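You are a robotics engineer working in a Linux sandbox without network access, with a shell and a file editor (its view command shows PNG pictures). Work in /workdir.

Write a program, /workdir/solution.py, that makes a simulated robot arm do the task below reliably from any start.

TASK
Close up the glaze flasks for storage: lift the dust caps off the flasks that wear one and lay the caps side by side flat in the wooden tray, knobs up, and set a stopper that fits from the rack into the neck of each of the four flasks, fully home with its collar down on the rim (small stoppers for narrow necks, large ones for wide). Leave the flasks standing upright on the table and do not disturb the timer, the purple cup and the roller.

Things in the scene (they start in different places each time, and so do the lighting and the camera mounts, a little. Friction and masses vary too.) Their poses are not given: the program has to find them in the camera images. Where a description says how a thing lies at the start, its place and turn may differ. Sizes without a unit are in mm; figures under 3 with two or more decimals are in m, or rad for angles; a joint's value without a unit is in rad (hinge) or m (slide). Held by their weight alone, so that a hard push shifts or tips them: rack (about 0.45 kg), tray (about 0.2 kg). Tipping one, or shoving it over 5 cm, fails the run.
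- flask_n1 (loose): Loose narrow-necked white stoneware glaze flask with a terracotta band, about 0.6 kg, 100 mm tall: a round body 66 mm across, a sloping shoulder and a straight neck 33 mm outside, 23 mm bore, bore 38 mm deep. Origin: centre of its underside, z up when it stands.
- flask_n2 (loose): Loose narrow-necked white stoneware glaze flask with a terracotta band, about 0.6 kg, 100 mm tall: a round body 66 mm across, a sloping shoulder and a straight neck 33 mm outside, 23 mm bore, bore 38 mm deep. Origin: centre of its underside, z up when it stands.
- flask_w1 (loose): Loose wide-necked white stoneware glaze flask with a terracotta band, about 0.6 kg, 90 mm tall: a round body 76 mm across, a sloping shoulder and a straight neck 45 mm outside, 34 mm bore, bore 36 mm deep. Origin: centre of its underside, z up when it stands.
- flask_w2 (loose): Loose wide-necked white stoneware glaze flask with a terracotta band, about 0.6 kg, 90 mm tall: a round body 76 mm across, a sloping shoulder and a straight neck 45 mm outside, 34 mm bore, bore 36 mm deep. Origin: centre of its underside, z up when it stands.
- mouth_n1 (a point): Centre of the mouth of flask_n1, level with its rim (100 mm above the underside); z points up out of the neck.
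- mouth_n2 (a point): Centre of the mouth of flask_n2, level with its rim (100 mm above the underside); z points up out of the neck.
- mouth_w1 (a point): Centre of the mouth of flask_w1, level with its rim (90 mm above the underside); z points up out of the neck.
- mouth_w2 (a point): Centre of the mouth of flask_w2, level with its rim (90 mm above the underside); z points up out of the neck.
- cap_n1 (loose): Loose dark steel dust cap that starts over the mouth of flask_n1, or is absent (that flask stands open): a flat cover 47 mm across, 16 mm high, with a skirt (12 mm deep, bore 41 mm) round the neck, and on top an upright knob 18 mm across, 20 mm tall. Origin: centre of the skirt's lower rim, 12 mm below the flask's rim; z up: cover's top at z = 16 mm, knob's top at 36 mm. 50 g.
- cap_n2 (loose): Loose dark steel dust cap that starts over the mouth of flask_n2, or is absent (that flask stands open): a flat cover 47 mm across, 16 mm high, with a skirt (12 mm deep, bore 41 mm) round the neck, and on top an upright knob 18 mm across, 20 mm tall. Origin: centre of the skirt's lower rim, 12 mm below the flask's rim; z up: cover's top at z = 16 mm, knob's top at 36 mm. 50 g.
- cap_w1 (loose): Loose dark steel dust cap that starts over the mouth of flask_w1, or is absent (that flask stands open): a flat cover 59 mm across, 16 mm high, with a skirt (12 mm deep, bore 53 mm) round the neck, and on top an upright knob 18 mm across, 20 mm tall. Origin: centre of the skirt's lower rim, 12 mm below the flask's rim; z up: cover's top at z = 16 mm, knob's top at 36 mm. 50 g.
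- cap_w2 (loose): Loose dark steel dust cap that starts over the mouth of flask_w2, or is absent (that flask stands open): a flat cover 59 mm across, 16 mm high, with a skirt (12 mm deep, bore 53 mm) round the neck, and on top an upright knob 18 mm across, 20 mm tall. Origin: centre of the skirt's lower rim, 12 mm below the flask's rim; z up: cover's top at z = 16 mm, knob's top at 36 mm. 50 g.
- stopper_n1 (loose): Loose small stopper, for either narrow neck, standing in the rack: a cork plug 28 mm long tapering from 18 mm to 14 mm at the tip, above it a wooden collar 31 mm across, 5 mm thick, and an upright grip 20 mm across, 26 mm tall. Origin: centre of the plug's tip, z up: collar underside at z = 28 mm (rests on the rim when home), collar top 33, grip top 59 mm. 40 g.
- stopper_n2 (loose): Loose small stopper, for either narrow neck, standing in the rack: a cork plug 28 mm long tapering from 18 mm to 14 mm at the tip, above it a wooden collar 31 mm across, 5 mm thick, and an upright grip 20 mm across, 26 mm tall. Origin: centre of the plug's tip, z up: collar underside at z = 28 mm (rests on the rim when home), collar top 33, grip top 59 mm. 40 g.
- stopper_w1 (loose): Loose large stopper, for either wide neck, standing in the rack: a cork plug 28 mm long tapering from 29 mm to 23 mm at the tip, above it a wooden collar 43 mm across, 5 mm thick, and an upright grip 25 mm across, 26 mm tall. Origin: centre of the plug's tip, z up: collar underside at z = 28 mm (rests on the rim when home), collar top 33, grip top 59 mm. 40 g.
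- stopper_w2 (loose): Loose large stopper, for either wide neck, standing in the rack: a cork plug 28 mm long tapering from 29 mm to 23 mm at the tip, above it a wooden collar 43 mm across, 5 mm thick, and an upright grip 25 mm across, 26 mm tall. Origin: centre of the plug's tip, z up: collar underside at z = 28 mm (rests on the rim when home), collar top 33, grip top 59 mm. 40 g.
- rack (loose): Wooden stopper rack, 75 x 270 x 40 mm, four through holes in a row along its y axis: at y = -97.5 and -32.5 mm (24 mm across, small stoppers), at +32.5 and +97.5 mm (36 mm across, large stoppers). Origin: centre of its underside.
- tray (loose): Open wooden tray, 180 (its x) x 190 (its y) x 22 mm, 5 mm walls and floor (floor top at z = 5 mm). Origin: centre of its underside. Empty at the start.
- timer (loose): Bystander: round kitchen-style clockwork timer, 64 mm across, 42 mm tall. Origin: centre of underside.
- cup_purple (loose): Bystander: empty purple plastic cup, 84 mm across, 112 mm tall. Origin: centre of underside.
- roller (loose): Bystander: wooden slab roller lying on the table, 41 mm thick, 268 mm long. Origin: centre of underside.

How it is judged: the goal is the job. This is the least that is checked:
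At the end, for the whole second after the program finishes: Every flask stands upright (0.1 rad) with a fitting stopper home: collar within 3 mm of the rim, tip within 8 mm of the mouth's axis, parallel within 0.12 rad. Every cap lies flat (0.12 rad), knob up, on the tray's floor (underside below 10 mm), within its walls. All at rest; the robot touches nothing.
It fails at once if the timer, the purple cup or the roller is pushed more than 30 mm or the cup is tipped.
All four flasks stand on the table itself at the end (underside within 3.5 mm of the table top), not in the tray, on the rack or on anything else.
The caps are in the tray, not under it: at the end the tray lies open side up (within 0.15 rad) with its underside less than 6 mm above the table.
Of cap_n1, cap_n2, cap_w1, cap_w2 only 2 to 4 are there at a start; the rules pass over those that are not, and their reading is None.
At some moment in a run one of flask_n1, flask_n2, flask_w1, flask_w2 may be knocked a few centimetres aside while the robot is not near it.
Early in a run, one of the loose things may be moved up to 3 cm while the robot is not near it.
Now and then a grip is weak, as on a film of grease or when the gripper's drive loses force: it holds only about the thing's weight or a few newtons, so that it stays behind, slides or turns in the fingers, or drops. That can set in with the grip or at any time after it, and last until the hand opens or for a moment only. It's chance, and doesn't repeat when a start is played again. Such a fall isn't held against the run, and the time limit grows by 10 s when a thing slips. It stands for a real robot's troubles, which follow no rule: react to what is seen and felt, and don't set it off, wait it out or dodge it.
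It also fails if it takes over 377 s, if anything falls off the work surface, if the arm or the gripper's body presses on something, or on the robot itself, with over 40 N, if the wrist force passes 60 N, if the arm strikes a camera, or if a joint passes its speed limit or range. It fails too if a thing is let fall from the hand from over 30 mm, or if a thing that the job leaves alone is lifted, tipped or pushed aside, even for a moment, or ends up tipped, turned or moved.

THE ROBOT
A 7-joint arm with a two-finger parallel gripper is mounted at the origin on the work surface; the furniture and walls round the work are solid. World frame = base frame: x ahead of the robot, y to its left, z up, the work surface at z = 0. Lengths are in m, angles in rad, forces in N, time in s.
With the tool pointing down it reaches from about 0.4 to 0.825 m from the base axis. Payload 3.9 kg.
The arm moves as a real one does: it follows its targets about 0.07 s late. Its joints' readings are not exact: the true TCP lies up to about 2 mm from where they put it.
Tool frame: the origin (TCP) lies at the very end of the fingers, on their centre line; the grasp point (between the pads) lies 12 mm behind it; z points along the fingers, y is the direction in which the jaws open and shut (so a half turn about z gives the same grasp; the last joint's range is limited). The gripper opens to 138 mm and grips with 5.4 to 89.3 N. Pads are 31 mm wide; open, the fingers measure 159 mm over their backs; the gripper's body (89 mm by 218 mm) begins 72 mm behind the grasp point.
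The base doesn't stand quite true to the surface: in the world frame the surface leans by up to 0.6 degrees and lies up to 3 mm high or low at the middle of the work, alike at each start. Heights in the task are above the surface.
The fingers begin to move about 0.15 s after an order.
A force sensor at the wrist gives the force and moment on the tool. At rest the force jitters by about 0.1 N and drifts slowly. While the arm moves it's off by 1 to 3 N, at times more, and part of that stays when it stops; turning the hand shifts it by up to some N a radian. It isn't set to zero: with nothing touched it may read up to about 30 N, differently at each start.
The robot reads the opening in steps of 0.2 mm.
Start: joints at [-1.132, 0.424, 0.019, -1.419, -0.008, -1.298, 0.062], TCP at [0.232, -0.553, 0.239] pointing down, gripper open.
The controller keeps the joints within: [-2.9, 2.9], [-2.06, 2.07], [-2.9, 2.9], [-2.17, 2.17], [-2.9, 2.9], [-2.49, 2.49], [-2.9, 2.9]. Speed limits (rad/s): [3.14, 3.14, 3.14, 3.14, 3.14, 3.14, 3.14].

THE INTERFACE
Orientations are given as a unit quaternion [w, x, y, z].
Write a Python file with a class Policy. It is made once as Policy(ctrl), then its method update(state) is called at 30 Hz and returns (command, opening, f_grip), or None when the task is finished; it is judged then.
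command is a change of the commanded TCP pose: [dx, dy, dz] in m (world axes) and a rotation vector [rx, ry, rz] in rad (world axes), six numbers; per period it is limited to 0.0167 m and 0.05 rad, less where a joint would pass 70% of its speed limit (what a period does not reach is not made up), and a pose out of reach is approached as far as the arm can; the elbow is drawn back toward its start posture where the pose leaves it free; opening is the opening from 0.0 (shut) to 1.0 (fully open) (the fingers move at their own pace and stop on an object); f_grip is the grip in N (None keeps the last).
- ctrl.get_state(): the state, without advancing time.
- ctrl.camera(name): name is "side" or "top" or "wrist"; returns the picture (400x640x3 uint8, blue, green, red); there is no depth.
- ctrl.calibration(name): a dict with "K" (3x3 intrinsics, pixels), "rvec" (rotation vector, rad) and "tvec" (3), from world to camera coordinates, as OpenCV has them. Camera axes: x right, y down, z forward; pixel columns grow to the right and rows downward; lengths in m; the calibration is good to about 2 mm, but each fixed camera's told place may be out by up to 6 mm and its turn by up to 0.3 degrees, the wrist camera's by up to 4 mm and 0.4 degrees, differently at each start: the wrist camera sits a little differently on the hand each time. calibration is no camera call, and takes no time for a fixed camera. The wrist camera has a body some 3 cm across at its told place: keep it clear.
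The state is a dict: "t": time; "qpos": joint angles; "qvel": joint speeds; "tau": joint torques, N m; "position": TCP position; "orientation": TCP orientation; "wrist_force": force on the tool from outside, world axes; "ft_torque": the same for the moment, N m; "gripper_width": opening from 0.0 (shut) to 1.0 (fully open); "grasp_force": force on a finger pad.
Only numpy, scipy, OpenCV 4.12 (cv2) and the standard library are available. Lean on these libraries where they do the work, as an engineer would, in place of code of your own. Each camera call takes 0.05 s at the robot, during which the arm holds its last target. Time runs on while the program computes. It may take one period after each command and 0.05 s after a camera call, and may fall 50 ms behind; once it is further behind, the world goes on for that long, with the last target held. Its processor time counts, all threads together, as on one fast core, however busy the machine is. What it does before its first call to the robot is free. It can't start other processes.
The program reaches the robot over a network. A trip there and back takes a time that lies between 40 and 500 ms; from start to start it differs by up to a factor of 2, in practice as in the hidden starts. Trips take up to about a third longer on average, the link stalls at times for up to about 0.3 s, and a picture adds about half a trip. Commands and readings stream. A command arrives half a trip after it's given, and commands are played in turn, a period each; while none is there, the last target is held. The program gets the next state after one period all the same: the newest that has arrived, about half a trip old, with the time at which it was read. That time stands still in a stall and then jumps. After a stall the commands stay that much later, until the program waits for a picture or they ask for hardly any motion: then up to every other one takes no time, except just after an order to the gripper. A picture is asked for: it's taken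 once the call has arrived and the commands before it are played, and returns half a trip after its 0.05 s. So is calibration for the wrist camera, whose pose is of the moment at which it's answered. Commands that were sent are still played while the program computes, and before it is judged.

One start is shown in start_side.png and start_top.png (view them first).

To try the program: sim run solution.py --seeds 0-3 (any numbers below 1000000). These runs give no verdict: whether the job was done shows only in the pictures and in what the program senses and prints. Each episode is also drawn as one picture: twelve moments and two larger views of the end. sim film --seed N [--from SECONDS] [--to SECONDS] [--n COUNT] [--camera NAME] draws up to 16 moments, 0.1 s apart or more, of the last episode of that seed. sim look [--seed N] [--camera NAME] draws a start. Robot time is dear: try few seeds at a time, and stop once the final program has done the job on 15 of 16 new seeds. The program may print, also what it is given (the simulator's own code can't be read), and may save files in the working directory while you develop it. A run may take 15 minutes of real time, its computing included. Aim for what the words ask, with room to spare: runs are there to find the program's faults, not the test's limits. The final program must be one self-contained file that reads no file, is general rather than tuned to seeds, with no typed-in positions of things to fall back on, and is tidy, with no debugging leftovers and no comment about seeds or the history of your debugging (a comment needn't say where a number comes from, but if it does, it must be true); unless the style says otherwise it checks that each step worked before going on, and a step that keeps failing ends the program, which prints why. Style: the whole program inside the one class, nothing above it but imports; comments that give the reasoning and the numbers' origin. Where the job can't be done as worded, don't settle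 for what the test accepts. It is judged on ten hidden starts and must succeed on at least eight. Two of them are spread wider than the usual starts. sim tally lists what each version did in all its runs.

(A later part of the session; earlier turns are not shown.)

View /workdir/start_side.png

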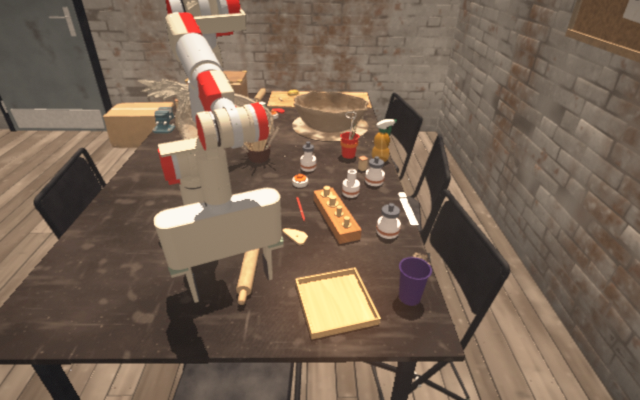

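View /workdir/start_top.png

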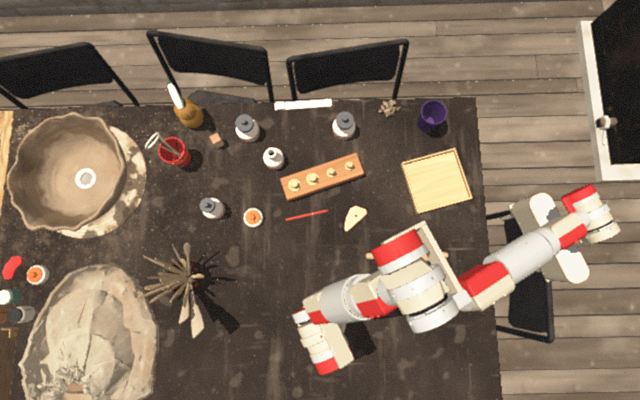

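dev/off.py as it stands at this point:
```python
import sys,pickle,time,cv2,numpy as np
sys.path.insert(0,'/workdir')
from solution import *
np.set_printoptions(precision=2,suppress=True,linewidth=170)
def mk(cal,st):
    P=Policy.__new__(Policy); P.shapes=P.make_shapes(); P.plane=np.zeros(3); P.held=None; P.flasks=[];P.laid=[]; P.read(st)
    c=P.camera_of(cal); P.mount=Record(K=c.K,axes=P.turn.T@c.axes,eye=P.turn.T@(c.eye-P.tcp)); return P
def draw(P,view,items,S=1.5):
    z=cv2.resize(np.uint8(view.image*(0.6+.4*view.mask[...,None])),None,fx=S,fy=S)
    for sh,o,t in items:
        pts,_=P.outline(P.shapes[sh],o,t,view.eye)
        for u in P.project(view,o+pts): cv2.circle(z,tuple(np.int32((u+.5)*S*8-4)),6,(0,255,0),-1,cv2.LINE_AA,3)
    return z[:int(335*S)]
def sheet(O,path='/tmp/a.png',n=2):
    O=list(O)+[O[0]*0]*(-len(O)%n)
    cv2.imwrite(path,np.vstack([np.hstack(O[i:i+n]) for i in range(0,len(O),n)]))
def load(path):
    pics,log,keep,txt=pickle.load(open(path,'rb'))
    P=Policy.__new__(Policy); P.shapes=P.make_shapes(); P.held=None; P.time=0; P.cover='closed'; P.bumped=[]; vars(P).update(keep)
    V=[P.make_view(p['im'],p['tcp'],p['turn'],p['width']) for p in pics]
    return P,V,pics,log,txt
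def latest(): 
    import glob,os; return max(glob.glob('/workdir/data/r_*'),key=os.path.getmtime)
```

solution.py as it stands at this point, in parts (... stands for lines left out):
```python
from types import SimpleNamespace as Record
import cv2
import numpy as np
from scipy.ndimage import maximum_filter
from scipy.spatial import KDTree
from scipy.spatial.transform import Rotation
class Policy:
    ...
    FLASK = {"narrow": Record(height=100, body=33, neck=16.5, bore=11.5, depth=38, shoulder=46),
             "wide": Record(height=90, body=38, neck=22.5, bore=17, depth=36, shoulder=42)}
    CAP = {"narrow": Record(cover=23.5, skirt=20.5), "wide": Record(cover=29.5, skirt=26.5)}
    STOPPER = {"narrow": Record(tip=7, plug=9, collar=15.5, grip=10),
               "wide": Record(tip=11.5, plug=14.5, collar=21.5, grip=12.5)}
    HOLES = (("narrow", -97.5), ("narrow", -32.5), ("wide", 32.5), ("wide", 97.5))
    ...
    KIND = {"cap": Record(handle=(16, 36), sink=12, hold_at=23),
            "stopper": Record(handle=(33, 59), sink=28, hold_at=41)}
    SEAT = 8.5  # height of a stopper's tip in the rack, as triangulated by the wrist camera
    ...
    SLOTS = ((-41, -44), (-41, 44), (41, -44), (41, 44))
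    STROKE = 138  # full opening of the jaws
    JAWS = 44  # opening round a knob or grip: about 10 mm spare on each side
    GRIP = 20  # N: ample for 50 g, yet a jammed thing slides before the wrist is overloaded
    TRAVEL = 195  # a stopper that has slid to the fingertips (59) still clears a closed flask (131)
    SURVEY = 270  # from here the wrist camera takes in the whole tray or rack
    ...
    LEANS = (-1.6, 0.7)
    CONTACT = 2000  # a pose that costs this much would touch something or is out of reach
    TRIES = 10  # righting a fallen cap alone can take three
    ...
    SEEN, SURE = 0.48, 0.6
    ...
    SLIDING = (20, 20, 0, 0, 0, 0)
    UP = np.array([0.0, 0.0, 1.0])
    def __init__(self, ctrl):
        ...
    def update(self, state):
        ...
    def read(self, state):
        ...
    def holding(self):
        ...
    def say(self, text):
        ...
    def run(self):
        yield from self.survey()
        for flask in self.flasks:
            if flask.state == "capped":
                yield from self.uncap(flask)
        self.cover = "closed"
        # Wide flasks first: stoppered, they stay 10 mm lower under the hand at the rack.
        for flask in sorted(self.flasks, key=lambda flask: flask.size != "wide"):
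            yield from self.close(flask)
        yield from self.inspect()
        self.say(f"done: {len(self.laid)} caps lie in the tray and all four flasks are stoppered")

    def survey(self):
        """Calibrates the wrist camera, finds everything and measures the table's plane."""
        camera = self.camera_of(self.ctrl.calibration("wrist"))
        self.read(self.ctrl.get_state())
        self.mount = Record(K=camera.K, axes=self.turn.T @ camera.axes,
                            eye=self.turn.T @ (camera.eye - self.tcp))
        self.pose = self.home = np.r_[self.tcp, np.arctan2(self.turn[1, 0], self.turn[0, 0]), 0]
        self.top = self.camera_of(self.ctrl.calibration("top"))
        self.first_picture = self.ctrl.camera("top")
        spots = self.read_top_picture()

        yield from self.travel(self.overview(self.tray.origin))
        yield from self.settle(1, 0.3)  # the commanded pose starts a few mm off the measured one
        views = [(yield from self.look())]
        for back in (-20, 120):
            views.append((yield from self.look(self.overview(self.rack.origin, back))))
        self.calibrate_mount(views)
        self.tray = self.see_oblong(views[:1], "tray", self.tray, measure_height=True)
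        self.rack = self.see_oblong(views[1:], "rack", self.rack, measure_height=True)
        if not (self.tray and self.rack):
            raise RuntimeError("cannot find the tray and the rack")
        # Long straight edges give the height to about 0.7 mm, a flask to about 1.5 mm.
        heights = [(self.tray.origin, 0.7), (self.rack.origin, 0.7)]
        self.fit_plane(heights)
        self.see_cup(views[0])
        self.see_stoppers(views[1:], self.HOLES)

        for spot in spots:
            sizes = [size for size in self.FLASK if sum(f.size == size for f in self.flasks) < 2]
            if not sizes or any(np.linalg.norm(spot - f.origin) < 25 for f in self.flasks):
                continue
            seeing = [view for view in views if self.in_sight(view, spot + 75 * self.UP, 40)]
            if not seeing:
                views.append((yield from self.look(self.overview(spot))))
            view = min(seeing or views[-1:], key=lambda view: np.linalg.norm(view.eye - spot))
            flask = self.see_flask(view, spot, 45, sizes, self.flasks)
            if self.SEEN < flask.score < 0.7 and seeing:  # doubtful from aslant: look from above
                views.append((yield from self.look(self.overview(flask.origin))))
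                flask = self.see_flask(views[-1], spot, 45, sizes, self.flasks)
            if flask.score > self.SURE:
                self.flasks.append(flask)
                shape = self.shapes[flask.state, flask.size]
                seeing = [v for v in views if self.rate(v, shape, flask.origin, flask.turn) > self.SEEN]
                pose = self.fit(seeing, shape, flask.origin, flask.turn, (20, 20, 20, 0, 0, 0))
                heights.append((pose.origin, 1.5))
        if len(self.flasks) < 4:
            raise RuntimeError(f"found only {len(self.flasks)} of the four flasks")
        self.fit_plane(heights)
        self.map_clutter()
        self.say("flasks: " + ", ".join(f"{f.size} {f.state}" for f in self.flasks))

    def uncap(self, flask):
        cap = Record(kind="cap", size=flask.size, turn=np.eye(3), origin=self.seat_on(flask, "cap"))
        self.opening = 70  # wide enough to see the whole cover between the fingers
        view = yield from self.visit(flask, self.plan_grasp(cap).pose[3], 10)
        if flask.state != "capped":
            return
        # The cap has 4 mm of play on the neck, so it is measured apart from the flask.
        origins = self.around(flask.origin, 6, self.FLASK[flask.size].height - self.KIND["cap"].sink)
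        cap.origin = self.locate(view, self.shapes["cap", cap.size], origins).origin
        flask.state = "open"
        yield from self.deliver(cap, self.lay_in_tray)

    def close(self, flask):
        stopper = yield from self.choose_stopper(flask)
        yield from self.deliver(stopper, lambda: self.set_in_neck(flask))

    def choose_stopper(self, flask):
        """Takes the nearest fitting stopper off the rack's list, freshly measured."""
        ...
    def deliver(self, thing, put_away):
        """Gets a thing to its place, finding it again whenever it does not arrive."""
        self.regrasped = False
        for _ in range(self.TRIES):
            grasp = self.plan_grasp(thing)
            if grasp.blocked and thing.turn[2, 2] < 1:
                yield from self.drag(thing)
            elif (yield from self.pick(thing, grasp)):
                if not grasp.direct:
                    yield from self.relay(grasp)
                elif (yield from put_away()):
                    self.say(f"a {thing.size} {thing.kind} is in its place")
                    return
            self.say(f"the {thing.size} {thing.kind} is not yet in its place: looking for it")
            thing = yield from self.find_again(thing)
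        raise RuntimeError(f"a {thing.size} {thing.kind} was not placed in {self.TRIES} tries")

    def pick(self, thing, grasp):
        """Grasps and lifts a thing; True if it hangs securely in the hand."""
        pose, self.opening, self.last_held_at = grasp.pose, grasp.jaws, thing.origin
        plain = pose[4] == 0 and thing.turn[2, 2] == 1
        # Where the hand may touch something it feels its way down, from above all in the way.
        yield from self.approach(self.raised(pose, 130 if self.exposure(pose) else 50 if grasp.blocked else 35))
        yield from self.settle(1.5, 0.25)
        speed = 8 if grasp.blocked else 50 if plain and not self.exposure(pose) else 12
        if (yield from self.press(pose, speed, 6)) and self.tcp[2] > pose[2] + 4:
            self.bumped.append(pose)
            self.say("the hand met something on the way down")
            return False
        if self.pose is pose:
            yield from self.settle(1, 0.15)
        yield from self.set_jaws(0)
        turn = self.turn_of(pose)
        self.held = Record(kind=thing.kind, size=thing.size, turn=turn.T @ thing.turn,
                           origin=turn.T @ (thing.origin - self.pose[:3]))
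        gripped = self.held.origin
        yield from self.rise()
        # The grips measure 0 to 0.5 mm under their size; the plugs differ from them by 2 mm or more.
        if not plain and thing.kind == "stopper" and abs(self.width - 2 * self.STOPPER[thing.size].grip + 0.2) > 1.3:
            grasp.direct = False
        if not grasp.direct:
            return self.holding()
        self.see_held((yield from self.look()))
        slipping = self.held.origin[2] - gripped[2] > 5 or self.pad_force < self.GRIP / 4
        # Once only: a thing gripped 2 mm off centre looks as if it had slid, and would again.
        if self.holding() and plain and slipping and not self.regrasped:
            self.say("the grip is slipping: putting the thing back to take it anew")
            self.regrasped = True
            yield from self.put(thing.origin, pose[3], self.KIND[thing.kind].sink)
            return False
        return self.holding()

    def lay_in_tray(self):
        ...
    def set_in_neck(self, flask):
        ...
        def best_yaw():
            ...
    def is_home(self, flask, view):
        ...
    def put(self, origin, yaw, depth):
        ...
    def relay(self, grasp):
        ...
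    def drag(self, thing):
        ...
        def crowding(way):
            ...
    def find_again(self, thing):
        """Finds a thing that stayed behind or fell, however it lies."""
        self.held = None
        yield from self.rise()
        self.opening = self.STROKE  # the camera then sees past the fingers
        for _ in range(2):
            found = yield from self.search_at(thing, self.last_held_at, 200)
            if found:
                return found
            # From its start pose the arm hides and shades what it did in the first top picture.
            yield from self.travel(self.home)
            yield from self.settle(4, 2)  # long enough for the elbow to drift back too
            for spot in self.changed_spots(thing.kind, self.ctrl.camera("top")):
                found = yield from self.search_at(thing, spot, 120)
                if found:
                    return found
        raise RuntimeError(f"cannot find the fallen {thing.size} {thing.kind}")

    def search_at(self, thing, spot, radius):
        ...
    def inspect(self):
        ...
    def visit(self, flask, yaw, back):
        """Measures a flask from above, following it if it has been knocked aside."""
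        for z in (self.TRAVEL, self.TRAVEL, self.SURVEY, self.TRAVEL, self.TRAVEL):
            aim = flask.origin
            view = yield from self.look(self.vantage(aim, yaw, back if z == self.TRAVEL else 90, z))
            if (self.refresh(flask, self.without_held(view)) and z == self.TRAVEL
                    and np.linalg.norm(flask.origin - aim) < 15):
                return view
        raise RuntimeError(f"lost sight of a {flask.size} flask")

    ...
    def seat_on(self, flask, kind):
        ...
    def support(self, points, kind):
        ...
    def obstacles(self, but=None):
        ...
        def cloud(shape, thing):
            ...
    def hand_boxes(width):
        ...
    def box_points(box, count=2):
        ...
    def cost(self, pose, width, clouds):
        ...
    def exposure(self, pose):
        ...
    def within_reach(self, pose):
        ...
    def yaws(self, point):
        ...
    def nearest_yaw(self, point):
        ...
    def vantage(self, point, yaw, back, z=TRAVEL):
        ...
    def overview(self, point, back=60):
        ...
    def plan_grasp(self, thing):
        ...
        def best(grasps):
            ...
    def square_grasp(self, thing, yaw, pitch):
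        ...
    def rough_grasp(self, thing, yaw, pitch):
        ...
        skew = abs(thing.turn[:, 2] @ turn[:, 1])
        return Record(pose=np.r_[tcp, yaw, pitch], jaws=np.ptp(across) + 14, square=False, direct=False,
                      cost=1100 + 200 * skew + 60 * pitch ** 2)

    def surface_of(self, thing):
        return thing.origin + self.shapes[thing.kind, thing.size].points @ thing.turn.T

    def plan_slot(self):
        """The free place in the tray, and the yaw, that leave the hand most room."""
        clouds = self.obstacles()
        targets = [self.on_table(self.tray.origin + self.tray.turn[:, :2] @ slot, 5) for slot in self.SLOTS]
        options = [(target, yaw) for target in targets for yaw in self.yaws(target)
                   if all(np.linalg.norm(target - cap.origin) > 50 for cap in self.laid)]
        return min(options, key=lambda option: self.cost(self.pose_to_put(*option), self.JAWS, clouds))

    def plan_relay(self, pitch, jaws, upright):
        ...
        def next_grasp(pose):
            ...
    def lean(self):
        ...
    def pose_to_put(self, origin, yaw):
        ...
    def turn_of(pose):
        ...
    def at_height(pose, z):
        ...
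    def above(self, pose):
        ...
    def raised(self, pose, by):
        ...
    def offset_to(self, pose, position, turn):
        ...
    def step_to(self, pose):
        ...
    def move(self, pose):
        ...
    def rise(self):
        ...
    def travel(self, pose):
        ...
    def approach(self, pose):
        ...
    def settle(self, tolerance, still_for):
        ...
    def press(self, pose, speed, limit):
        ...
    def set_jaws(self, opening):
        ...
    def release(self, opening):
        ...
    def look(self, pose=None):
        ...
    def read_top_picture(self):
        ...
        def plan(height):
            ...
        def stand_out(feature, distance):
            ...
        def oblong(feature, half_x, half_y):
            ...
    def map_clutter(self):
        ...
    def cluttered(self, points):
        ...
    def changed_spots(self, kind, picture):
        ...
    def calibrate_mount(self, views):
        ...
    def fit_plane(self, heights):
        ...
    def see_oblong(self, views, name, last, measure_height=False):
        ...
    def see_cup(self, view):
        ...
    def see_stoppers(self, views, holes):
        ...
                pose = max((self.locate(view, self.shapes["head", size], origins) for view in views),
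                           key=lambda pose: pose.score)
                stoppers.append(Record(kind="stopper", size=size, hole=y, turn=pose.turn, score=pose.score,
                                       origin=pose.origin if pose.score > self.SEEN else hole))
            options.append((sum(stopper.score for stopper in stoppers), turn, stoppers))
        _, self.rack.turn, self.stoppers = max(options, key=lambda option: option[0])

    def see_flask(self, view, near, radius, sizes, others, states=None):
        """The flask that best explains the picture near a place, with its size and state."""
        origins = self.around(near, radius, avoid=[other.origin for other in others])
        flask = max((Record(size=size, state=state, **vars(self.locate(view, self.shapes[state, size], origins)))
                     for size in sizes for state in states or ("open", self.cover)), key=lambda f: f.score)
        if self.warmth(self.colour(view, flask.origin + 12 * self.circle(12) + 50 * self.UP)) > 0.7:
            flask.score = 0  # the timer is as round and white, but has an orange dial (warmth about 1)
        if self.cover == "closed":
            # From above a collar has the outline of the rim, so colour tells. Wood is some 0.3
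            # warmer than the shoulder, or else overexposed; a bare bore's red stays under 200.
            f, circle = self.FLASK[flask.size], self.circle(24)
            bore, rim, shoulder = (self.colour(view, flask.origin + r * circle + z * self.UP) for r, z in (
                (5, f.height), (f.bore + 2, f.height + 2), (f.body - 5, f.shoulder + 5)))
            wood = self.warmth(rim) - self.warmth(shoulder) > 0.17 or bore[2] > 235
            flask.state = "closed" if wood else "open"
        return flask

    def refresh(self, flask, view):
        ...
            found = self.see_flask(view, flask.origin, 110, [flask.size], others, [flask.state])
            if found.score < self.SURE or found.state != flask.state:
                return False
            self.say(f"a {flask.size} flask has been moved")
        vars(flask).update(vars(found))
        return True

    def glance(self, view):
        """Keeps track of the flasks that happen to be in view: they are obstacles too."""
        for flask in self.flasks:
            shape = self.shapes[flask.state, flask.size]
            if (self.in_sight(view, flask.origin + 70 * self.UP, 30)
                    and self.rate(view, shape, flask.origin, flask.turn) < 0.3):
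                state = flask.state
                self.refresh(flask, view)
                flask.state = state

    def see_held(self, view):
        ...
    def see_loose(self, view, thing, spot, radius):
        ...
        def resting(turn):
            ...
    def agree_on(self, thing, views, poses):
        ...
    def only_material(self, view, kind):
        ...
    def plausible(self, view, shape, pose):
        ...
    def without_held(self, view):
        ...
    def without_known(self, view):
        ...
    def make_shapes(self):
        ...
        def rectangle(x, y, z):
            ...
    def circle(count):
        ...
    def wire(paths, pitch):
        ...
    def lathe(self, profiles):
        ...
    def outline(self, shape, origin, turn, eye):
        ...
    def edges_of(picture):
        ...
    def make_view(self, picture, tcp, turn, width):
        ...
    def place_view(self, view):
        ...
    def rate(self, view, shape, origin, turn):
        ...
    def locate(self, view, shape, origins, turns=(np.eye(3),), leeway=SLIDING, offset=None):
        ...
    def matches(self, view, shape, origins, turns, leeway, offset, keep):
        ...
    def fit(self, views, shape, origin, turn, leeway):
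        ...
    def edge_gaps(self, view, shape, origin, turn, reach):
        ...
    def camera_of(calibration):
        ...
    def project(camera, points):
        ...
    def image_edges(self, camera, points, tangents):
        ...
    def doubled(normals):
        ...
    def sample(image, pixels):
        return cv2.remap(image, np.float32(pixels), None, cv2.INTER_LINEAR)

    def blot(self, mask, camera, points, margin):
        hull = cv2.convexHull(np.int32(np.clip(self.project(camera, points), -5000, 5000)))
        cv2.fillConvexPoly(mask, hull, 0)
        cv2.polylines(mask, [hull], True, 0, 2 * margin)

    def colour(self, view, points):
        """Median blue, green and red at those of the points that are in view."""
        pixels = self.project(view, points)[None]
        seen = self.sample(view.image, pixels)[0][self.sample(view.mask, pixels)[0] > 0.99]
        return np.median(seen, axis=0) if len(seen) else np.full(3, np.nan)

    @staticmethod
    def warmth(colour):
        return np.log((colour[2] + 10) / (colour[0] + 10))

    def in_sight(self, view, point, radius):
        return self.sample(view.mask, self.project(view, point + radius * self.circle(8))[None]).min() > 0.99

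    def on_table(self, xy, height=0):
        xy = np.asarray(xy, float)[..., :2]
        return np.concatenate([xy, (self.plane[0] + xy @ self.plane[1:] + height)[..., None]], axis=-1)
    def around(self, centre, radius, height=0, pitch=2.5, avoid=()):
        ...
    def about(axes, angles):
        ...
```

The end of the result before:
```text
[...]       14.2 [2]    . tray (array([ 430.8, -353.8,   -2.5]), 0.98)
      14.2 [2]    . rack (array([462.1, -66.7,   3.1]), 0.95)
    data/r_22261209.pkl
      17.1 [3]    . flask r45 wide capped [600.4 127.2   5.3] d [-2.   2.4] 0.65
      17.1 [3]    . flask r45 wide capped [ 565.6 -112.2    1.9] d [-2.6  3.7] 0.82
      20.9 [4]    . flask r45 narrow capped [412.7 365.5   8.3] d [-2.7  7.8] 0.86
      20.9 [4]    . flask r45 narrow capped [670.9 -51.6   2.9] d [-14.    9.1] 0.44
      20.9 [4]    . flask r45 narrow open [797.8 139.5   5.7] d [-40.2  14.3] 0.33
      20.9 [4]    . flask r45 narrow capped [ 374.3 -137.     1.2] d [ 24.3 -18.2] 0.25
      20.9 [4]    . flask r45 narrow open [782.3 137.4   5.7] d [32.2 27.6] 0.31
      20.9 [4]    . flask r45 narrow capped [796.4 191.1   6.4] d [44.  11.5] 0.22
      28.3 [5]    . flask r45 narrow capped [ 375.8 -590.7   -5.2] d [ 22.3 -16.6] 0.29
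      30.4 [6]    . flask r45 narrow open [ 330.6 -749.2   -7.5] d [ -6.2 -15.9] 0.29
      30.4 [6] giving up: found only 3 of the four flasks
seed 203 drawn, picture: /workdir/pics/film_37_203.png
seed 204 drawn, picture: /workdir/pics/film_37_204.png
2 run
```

```bash
cd /workdir && mv data/r_22260629.pkl data/h203.pkl; mv data/r_22261209.pkl data/h204.pkl; cat > dev/t_204.py <<'E'
import sys; sys.path.insert(0,'dev')
from off import *
P,V,pics,log,txt=load('data/h204.pkl'); P.cover='capped'; print(P.plane, np.array(P._spots))
O=[draw(P,v,[((f.state,f.size),f.origin,f.turn) for f in P.flasks]+[('rack',P.rack.origin,P.rack.turn)],1.2) for v in V[:4]]
for i,v in enumerate(V[:4]):
  for c in ((690,-50),(610,130)):
    for k in [(a,b) for a in('open','capped') for b in ('narrow','wide')]:
        p=P.locate(v,P.shapes[k],P.around(np.array(c),45)); print(i,k,p.origin,round(p.score,2))
P2,V2,*_=load('data/h203.pkl'); O+=[draw(P2,V2[i],[],1.2) for i in (17,15)]
sheet(O)
E
python3 dev/t_204.py
```

View /tmp/a.png

```text
[2.55 0.   0.01] [[ 602.41  124.89    0.  ]
 [ 568.24 -115.94    0.  ]
 [ 415.34  357.7     0.  ]
 [ 684.81  -60.65    0.  ]
 [ 838.05  125.2     0.  ]
 [ 349.92 -118.73    0.  ]
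 [ 750.1   109.8     0.  ]
 [ 752.4   179.63    0.  ]
 [ 353.57 -574.07    0.  ]
 [ 336.73 -733.29    0.  ]]
0 ('open', 'narrow') [627.75 -49.23   2.83] 0.06
0 ('open', 'wide') [627.02 -44.22   2.87] 0.06
0 ('capped', 'narrow') [627.75 -49.23   2.83] 0.05
0 ('capped', 'wide') [627.02 -44.22   2.87] 0.05
0 ('open', 'narrow') [610.    85.     4.69] 0.0
0 ('open', 'wide') [610.    85.     4.69] 0.0
0 ('capped', 'narrow') [610.    85.     4.69] 0.0
0 ('capped', 'wide') [610.    85.     4.69] 0.0
1 ('open', 'narrow') [678.67 -62.69   2.71] 0.33
1 ('open', 'wide') [680.35 -56.67   2.78] 0.48
1 ('capped', 'narrow') [678.11 -62.78   2.71] 0.4
1 ('capped', 'wide') [680.7  -56.06   2.82] 0.8
1 ('open', 'narrow') [596.91 127.24   5.27] 0.35
1 ('open', 'wide') [595.49 133.48   5.37] 0.27
1 ('capped', 'narrow') [596.91 127.24   5.27] 0.29
1 ('capped', 'wide') [598.09 103.25   4.91] 0.25
2 ('open', 'narrow') [682.76 -59.76   2.75] 0.32
2 ('open', 'wide') [681.68 -54.21   2.82] 0.48
2 ('capped', 'narrow') [670.84 -51.7    2.84] 0.44
2 ('capped', 'wide') [681.97 -53.88   2.82] 0.8
2 ('open', 'narrow') [597.17 128.05   5.27] 0.88
2 ('open', 'wide') [605.36 130.62   5.31] 0.59
2 ('capped', 'narrow') [597.24 128.1    5.27] 0.7
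2 ('capped', 'wide') [581.46 109.67   5.  ] 0.39
3 ('open', 'narrow') [688.15  -8.19   3.49] 0.06
3 ('open', 'wide') [702.27  -7.79   3.52] 0.06
3 ('capped', 'narrow') [688.15  -8.19   3.49] 0.06
3 ('capped', 'wide') [702.27  -7.79   3.52] 0.06
3 ('open', 'narrow') [599.99 129.97   5.31] 0.59
3 ('open', 'wide') [606.33 131.62   5.32] 0.28
3 ('capped', 'narrow') [599.96 129.99   5.31] 0.63
3 ('capped', 'wide') [600.44 127.24   5.27] 0.65
```

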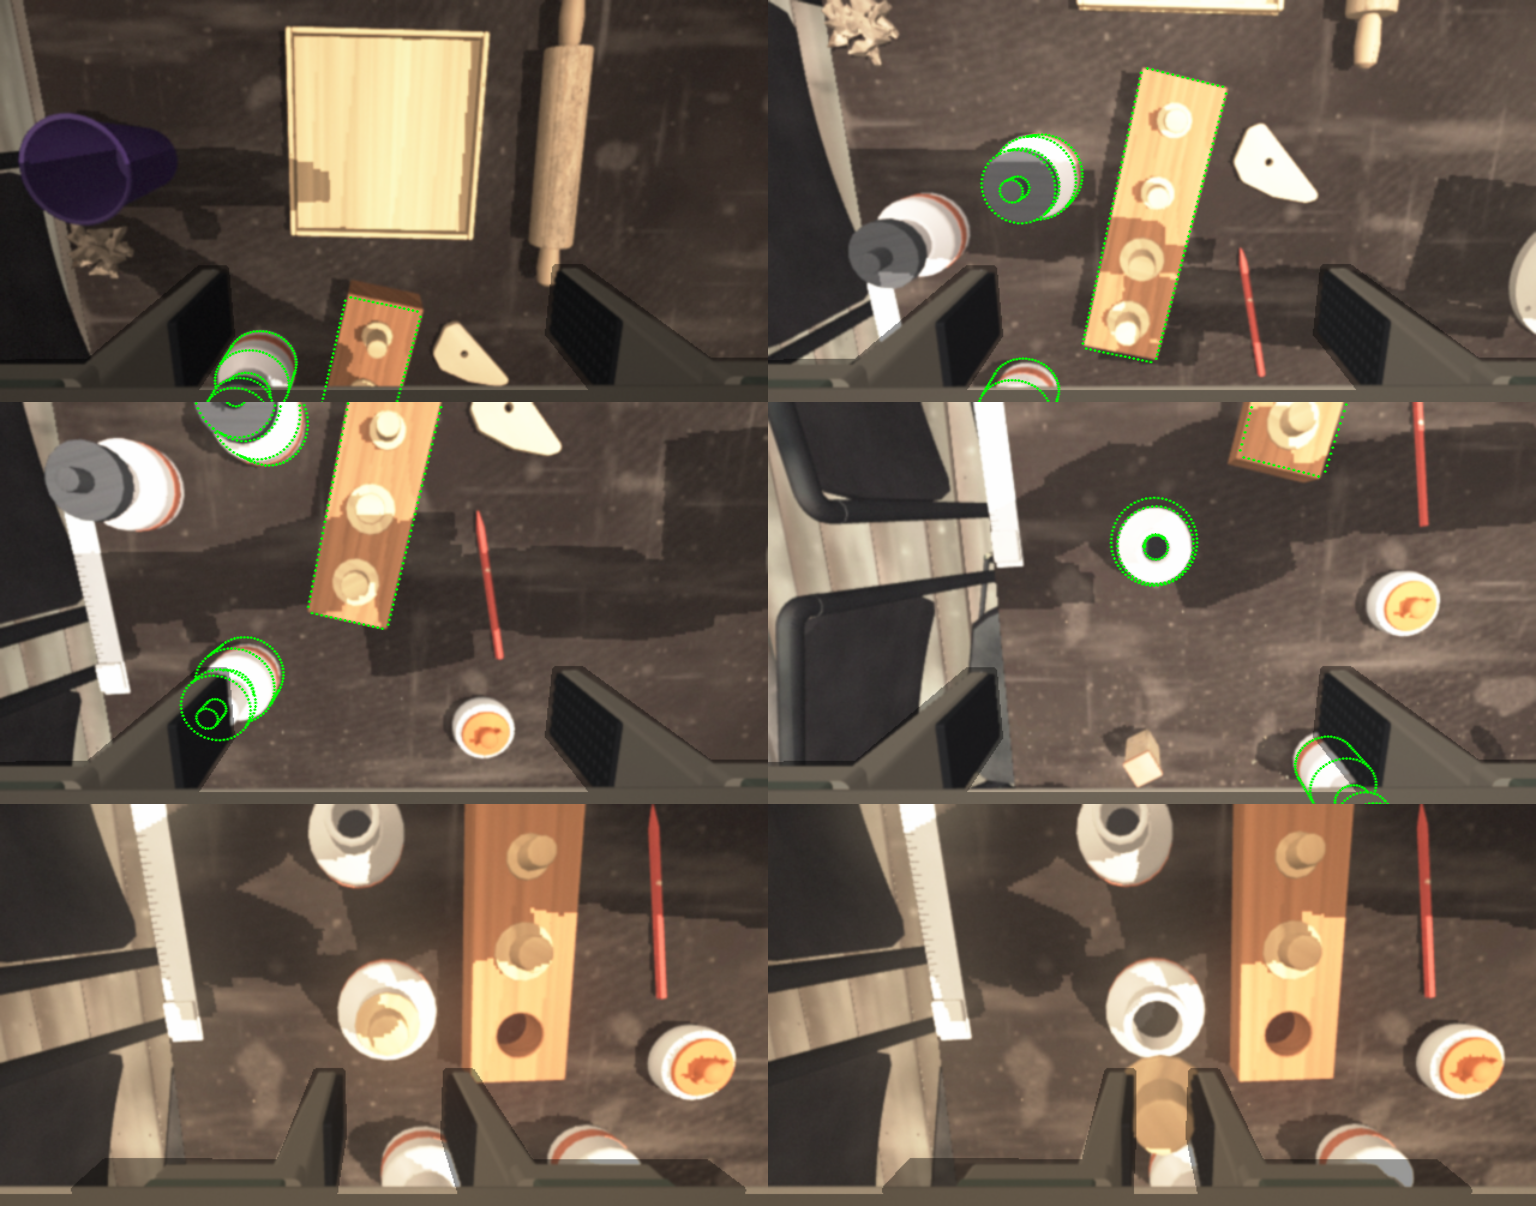

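```bash
cd /workdir && cat > dev/collect.py <<'E'
import sys; sys.path.insert(0,'dev')
from off import *
import re,glob
S=[]
for path in sorted(glob.glob('data/[a-h]*.pkl')):
    try: P,V,pics,log,txt=load(path)
    except Exception as e: print(path,e); continue
    if not hasattr(P,'flasks') or not P.flasks: continue
    ev=[]
    for l in txt:
        m=re.search(r'\[(\d+)\] +\. (is_home|uncap) \[(.*?)\].* ([\d.]+)$',l)
        if m: ev.append((int(m.group(1)),m.group(2),np.array(m.group(3).split(),float),float(m.group(4))))
    if not ev and '204' not in path: continue
    for f in P.flasks:
        near=lambda k:[e for e in ev if e[1]==k and np.linalg.norm(e[2][:2]-f.origin[:2])<15]
        cl=[e[0] for e in near('is_home') if e[3]>.55]; un=[e[0] for e in near('uncap')]
        for i,v in enumerate(V):
            if pics[i]['held']:
                P.held=Record(**pics[i]['held']); P.width=pics[i]['width']; v=P.without_held(v); P.held=None
            if not P.in_sight(v,f.origin+90*P.UP,22): continue
            if cl and i>=cl[0]: st='closed'
            elif un and i<=un[0]: st='capped'
            elif un or i>25: st='open'
            else: st='?'
            cand={s:P.locate(v,P.shapes[s,f.size],P.around(f.origin,5)) for s in ((st,) if st!='?' else ('open','capped'))}
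            st=max(cand,key=lambda s:cand[s].score); p=cand[st]
            if p.score>.58: S.append((path,i,f.size,st,p.origin,p.score,Record(K=v.K,axes=v.axes,eye=v.eye,image=v.image,field=v.field,mask=v.mask)))
    print(path,len(S),flush=True)
import pickle
P=Policy.__new__(Policy); P.shapes=P.make_shapes()
R=[]
for path,i,size,st,o,sc,v in S:
    u=P.project(v,o+80*P.UP); x,y=np.int32(u); 
    pad=lambda a:cv2.copyMakeBorder(a,90,90,90,90,cv2.BORDER_CONSTANT)[y:y+180,x:x+180].copy()
    K=v.K.copy(); K[0,2]-=x-90; K[1,2]-=y-90
    R.append((path,i,size,st,o,sc,Record(K=K,axes=v.axes,eye=v.eye,image=pad(v.image),field=pad(v.field),mask=pad(v.mask))))
pickle.dump(R,open('data/_fl.pkl','wb'))
E
time python3 dev/collect.py | tail -3
cat > dev/t_col.py <<'E'
import sys; sys.path.insert(0,'dev')
from off import *
R=pickle.load(open('data/_fl.pkl','rb')); P=Policy.__new__(Policy); P.shapes=P.make_shapes()
rng=np.random.default_rng(0)
O=[]
for st in('open','closed','capped'):
    r=[x for x in R if x[3]==st]; print(st,len(r))
    for k in rng.permutation(len(r))[:60]: O.append(np.uint8(r[k][6].image[40:140,40:140]))
sheet(O,n=15)
E
python3 dev/t_col.py
```

View /tmp/a.png

```text
data/g9.pkl 665
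data/h203.pkl 676
data/h204.pkl 679
open 351
closed 180
capped 148

real	0m39.212s
user	0m33.519s
sys	0m5.865s
```

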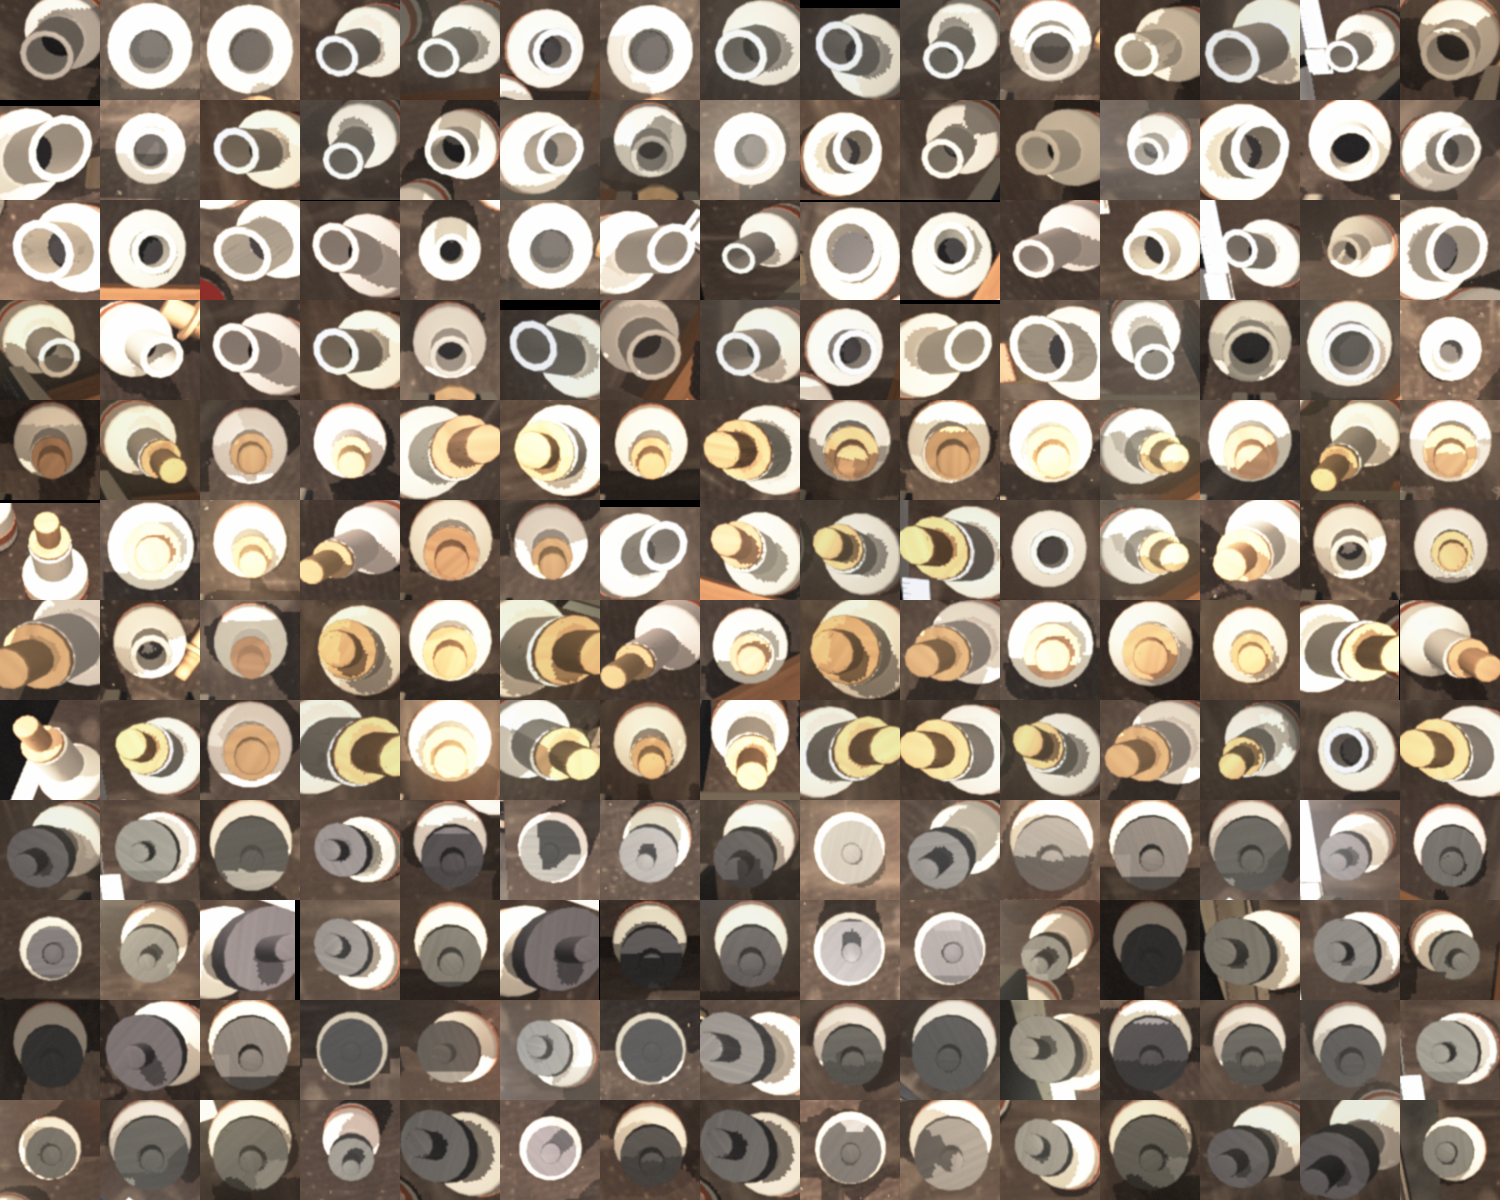

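```bash
cd /workdir && cat > dev/t_col2.py <<'E'
import sys; sys.path.insert(0,'dev')
from off import *
R=pickle.load(open('data/_fl.pkl','rb')); P=Policy.__new__(Policy); P.shapes=P.make_shapes()
import functools
@functools.lru_cache(None)
def pics(p): return [x['im'] for x in pickle.load(open(p,'rb'))[0]]
def px(v,pts):
    u=P.project(v,pts)[None]; return P.sample(v.image,u)[0][P.sample(v.mask,u)[0]>.99]
W=lambda c:np.log((c[...,2]+10)/(c[...,0]+10))
F=[]
for path,i,size,st,o,sc,v in R:
    f=P.FLASK[size]; c=P.circle(16)
    disc=px(v,np.vstack([o+k*f.bore*c+f.height*P.UP for k in(.2,.5,.8)]))
    tint=W(np.median(np.float32(pics(path)[i][360:395,200:440]).reshape(-1,3),axis=0))
    cov=px(v,np.vstack([o+r*c+(f.height+4)*P.UP for r in(13,17,21)]))
    F.append((tint,np.median(W(disc))-tint,np.median(disc[:,2]),np.mean((W(disc)-tint>0.1)|(disc[:,2]>248)),np.median(cov[:,1]),np.percentile(cov[:,1],80)))
F=np.array(F); st=np.array([r[3] for r in R])
for s in('open','closed','capped'):
    print(s); print(np.percentile(F[st==s],[0,1,3,10,50,90,97,99,100],axis=0).T)
O=[]
for s,sg in(('open',-1),('closed',1)):
    idx=np.where(st==s)[0]; idx=idx[np.argsort(sg*F[idx,3])][:30]
    for k in idx:
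        im=np.uint8(R[k][6].image[40:140,40:140]).copy(); cv2.putText(im,'%.2f %.2f'%(F[k,3],F[k,1]),(0,12),0,.45,(0,255,0)); O.append(im)
sheet(O,n=15)
E
python3 dev/t_col2.py
```

View /tmp/a.png

```text
open
[[  0.19   0.2    0.2    0.24   0.27   0.31   0.33   0.33   0.33]
 [ -0.25  -0.24  -0.22  -0.16  -0.09  -0.05  -0.05  -0.04  -0.01]
 [ 37.64  42.14  47.73  79.12 119.35 171.26 201.87 222.   243.2 ]
 [  0.     0.     0.     0.     0.     0.     0.05   0.29   0.46]
 [ 80.49  91.41  96.95 111.2  173.46 244.33 252.11 254.94 255.  ]
 [103.59 166.97 182.97 216.22 249.39 254.95 255.   255.   255.  ]]
closed
[[  0.19   0.19   0.2    0.22   0.27   0.31   0.32   0.33   0.33]
 [ -0.22  -0.2   -0.16  -0.14   0.23   0.3    0.32   0.32   0.36]
 [ 51.94  68.51  71.41  96.5  198.79 254.99 255.   255.   255.  ]
 [  0.     0.     0.     0.6    1.     1.     1.     1.     1.  ]
 [111.44 119.3  124.2  147.26 215.29 251.75 253.47 254.72 254.92]
 [125.48 153.11 170.28 185.71 233.02 254.22 254.99 255.   255.  ]]
capped
[[  0.21   0.21   0.21   0.23   0.26   0.31   0.33   0.33   0.33]
 [ -0.23  -0.21  -0.21  -0.2   -0.18  -0.14  -0.13  -0.12  -0.12]
 [ 34.99  41.23  42.79  48.83 106.4  175.01 204.75 213.26 219.64]
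 [  0.     0.     0.     0.     0.     0.     0.     0.     0.31]
 [ 40.7   45.34  48.83  82.99 128.55 178.72 201.6  207.2  254.53]
 [ 46.    47.41  76.97  95.62 133.38 184.07 205.7  211.25 255.  ]]
```

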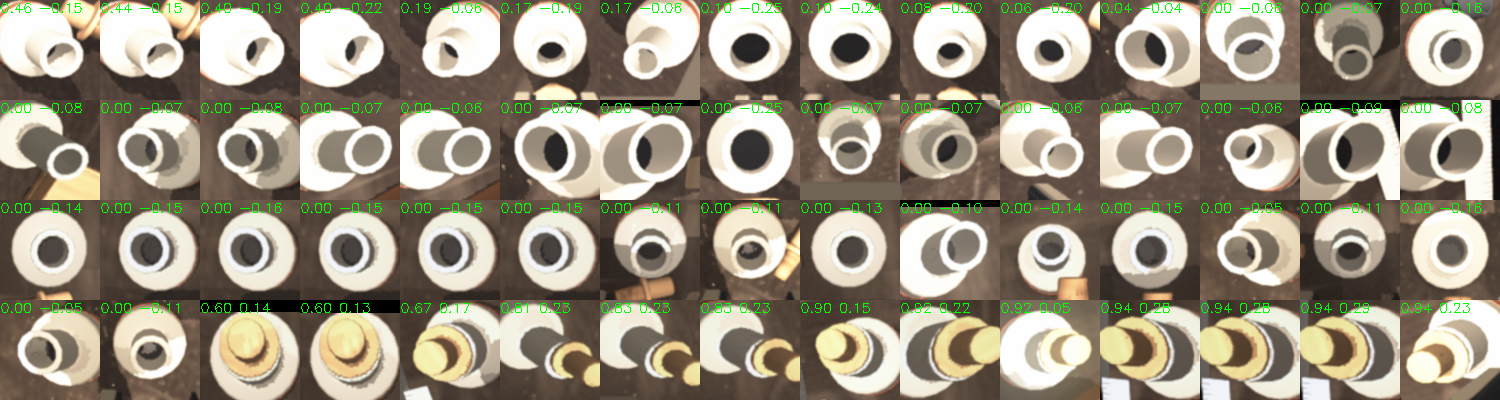

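```bash
cd /workdir && python3 - <<'E'
s=open('solution.py').read()
def rep(a,b,n=1):
    global s
    assert s.count(a)==n,(a,s.count(a)); s=s.replace(a,b)
def span(a,b): return s[s.index(a):s.index(b,s.index(a))]
rep('''        for flask in sorted(self.flasks, key=lambda flask: flask.size != "wide"):
            yield from self.close(flask)
''','''        while any(flask.state == "open" for flask in self.flasks):
            yield from self.close(min(self.flasks, key=lambda flask: (flask.state != "open", flask.size != "wide")))
''')
rep(span('''        for spot in spots:
            sizes =''','''        self.fit_plane(heights)
        self.map_clutter()'''),'''        sightings = []
        for spot in spots:
            if len(sightings) < 4 and all(np.linalg.norm(spot - s["wide"].origin) > 30 for s in sightings):
                sighting = yield from self.identify(spot, views, [s["wide"] for s in sightings])
                if max(flask.score for flask in sighting.values()) > self.SURE:
                    sightings.append(sighting)
        if len(sightings) < 4:
            raise RuntimeError(f"found only {len(sightings)} of the four flasks")
        widest = sorted(sightings, key=lambda s: s["narrow"].score - s["wide"].score)[:2]
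        self.flasks = [s["wide" if any(s is w for w in widest) else "narrow"] for s in sightings]
        for flask in self.flasks:
            shape = self.shapes[flask.state, flask.size]
            seeing = [view for view in views if self.rate(view, shape, flask.origin, flask.turn) > self.SEEN]
            if not seeing:
                raise RuntimeError("the flasks seen are not two narrow and two wide ones")
            heights.append((self.fit(seeing, shape, flask.origin, flask.turn, (20, 20, 20, 0, 0, 0)).origin, 1.5))
''')
rep(span("    def uncap(self, flask):","    def close(self, flask):"),'''    def identify(self, spot, views, others):
        """For each size, the best flask near a spot; adds to the views while in doubt.

        The extra views are a little aslant: from straight above a flask is only rings, and
        a narrow open one has much the same rings as a wide capped one.
        """
        sighting = {size: Record(score=0) for size in self.FLASK}
        for back in (None, 0, 90):
            if back is not None:
                views.append((yield from self.look(self.overview(spot, back))))
            seeing = [view for view in views if self.in_sight(view, spot + 75 * self.UP, 40)]
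            for view in seeing if back is None else views[-1:]:
                for size, known in sighting.items():
                    sighting[size] = max(known, self.see_flask(view, spot, 45, [size], others), key=lambda f: f.score)
            worse, better = sorted(flask.score for flask in sighting.values())
            if better > max(0.7, worse + 0.15) or (seeing and better < 0.4):
                break
        return sighting

    def uncap(self, flask):
        cap = yield from self.cap_on(flask)
        if cap:
            yield from self.deliver(cap, self.lay_in_tray)

    def cap_on(self, flask):
        """The cap on a flask, freshly measured, or None. Either way the flask then counts as open."""
        cap = Record(kind="cap", size=flask.size, turn=np.eye(3), origin=self.seat_on(flask, "cap"))
        self.opening = 70  # wide enough to see the whole cover between the fingers
        view = yield from self.visit(flask, self.plan_grasp(cap).pose[3], 10)
        if flask.state != "capped":
            return None
        # The cap has 4 mm of play on the neck, so it is measured apart from the flask.
        origins = self.around(flask.origin, 6, self.FLASK[flask.size].height - self.KIND["cap"].sink)
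        cap.origin = self.locate(view, self.shapes["cap", cap.size], origins).origin
        flask.state = "open"
        return cap

''')
rep('''        for _ in range(self.TRIES):
            grasp = self.plan_grasp(thing)
''','''        for _ in range(self.TRIES):
            if self.has_arrived(thing):
                self.say(f"the {thing.size} {thing.kind} is in its place after all")
                return
            grasp = self.plan_grasp(thing)
''')
rep('''    def pick(self, thing, grasp):
''','''    def has_arrived(self, thing):
        """Whether a thing is upright in a place that suits it, as it may have fallen; books it if so."""
        if thing.turn[2, 2] < 1:
            return False
        if thing.kind == "cap" and any(np.linalg.norm(thing.origin - slot) < 8 for slot in self.free_slots()):
            self.laid.append(thing)
            return True
        for flask in self.flasks if thing.kind == "stopper" else ():
            if flask.size == thing.size and np.linalg.norm(thing.origin - self.seat_on(flask, "stopper")) < 4.5:
                flask.state = "closed"
                return True
        return False

    def pick(self, thing, grasp):
''')
rep(span("    def plan_slot(self):","        return min(options, key=lambda option: self.cost(self.pose_to_put(*option)"),'''    def free_slots(self):
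        slots = [self.on_table(self.tray.origin + self.tray.turn[:, :2] @ slot, 5) for slot in self.SLOTS]
        return [slot for slot in slots if all(np.linalg.norm(slot - cap.origin) > 50 for cap in self.laid)]

    def plan_slot(self):
        """The free place in the tray, and the yaw, that leave the hand most room."""
        clouds = self.obstacles()
        options = [(slot, yaw) for slot in self.free_slots() for yaw in self.yaws(slot)]
''')
rep('''        self.opening = self.STROKE  # the camera then sees past the fingers
''','''        self.opening = self.STROKE  # the camera then sees past the fingers
        for flask in self.flasks if thing.kind == "cap" else ():
            if flask.state == "open" and np.linalg.norm((flask.origin - self.last_held_at)[:2]) < 30:
                # It may well have stayed on its flask, which can be knocked aside with it.
                view = yield from self.look(self.vantage(flask.origin, self.nearest_yaw(flask.origin), 10))
                if self.refresh(flask, view, any_state=True) and flask.state == "capped":
                    cap = yield from self.cap_on(flask)
                    if cap:
                        return cap
''')
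rep('''            if (self.refresh(flask, self.without_held(view)) and z == self.TRAVEL''','''            if (self.refresh(flask, self.without_held(view), any_state=True) and z == self.TRAVEL''')
rep(span("    def see_flask(self, view, near","    def glance(self, view):"),'''    def see_flask(self, view, near, radius, sizes, others):
        """The flask that best explains the picture near a place, with its size and state."""
        origins = self.around(near, radius, avoid=[other.origin for other in others])
        options = [Record(size=size, state=state, **vars(self.locate(view, self.shapes[state, size], origins)))
                   for size in sizes for state in ("open", self.cover)]
        for flask in options:
            # The timer is as round and white as a flask, but has an orange dial (warmth about 1).
            # A cap, even with the lamp mirrored in it, stays under 215 where a flask is overexposed.
            dial = self.colours(view, flask.origin + 50 * self.UP, [12])
            cover = self.colours(view, flask.origin + (self.FLASK[flask.size].height + 4) * self.UP, [13, 17, 21])
            if np.median(self.warmth(dial)) > 0.7 or (flask.state == "capped" and np.median(cover[:, 1]) > 235):
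                flask.score = 0
        flask = max(options, key=lambda flask: flask.score)
        if self.cover == "closed":
            # From above a collar has the outline of the rim, so colour tells. The gripper's body
            # shows the light's tint: a bare bore is colder than that, wood warmer or overexposed.
            f = self.FLASK[flask.size]
            mouth = self.colours(view, flask.origin + f.height * self.UP, f.bore * np.array([0.2, 0.5, 0.8]))
            tint = np.median(self.warmth(view.image[360:395, 200:440]))
            wood = (self.warmth(mouth) > tint + 0.03) | (mouth[:, 2] > 246)
            flask.state = "closed" if wood.mean() > 0.7 else "open"
        return flask

    def refresh(self, flask, view, any_state=False):
        """Measures a flask anew, searching wider if it is not where it was; False if not seen.

        A flask found elsewhere and in another state is more likely a neighbour, unless any_state.
        """
        others = [other for other in self.flasks if other is not flask]
        found = self.see_flask(view, flask.origin, 10, [flask.size], others)
        if found.score < 0.55:
            found = self.see_flask(view, flask.origin, 110, [flask.size], others)
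            if found.score < (self.SURE if found.state == flask.state else 0.7 if any_state else np.inf):
                return False
            self.say(f"a {flask.size} flask has been moved")
        vars(flask).update(vars(found))
        return True

''')
rep(span("    def colour(self, view, points):","    def in_sight(self"),'''    def colours(self, view, centre, radii):
        """Blue, green and red at the visible points of level circles; one black if none is visible."""
        pixels = self.project(view, np.vstack([centre + radius * self.circle(16) for radius in radii]))[None]
        seen = self.sample(view.image, pixels)[0][self.sample(view.mask, pixels)[0] > 0.99]
        return seen if len(seen) else np.zeros((1, 3))

    @staticmethod
    def warmth(colours):
        return np.log((colours[..., 2] + 10) / (colours[..., 0] + 10))

''')
open('solution.py','w').write(s)
E
grep -n "self.colour(\|see_flask(" solution.py
cat > dev/t_state.py <<'E'
import sys; sys.path.insert(0,'dev')
from off import *
import functools,collections
R=pickle.load(open('data/_fl.pkl','rb'))
@functools.lru_cache(1)
def L(p): return load(p)
C=collections.Counter(); O=[]; M=[]
for path,i,size,st,o,sc,_ in R:
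    P,V,pics,log,txt=L(path); v=V[i]
    if pics[i]['held']:
        P.held=Record(**pics[i]['held']); P.width=pics[i]['width']; v=P.without_held(v); P.held=None
    for cover in (('capped','closed') if st=='open' else (st,)):
        P.cover=cover; f=P.see_flask(v,o,10,[size],[]); C[st,cover,f.state,f.score>.55]+=1
        if f.state!=st or f.score<.55:
            im=np.uint8(_.image[40:140,40:140]).copy(); cv2.putText(im,'%s %.2f'%(f.state,f.score),(0,12),0,.45,(0,255,0)); O.append(im)
        if cover=='capped' and i<7:
            g=P.see_flask(v,o,20,[{'wide':'narrow','narrow':'wide'}[size]],[]); M.append((f.score,g.score))
for k in sorted(C): print(k,C[k])
M=np.array(M); print(len(M),np.sort(M[:,0]-M[:,1])[:20],np.sort(M[:,1])[-10:])
sheet(O,n=12)
E
python3 dev/t_state.py
```

View /tmp/a.png

```text
170:                    sighting[size] = max(known, self.see_flask(view, spot, 45, [size], others), key=lambda f: f.score)
906:        found = [self.see_flask(view, spot, 15, self.FLASK, []) for spot in spots[self.support(spots, "cap") == 0][:18]]
1010:    def see_flask(self, view, near, radius, sizes, others):
1039:        found = self.see_flask(view, flask.origin, 10, [flask.size], others)
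1041:            found = self.see_flask(view, flask.origin, 110, [flask.size], others)
1177:                seen = self.see_flask(view, flask.origin, 4, [flask.size], [])
('capped', 'capped', 'capped', np.True_) 147
('capped', 'capped', 'open', np.False_) 1
('closed', 'closed', 'closed', np.True_) 163
('closed', 'closed', 'open', np.True_) 17
('open', 'capped', 'open', np.True_) 351
('open', 'closed', 'open', np.True_) 351
144 [-0.32  0.21  0.22  0.25  0.27  0.28  0.28  0.28  0.29  0.29  0.29  0.3   0.3   0.31  0.31  0.31  0.31  0.31  0.31  0.31] [0.56 0.56 0.56 0.56 0.56 0.57 0.58 0.58 0.59 0.6 ]
```

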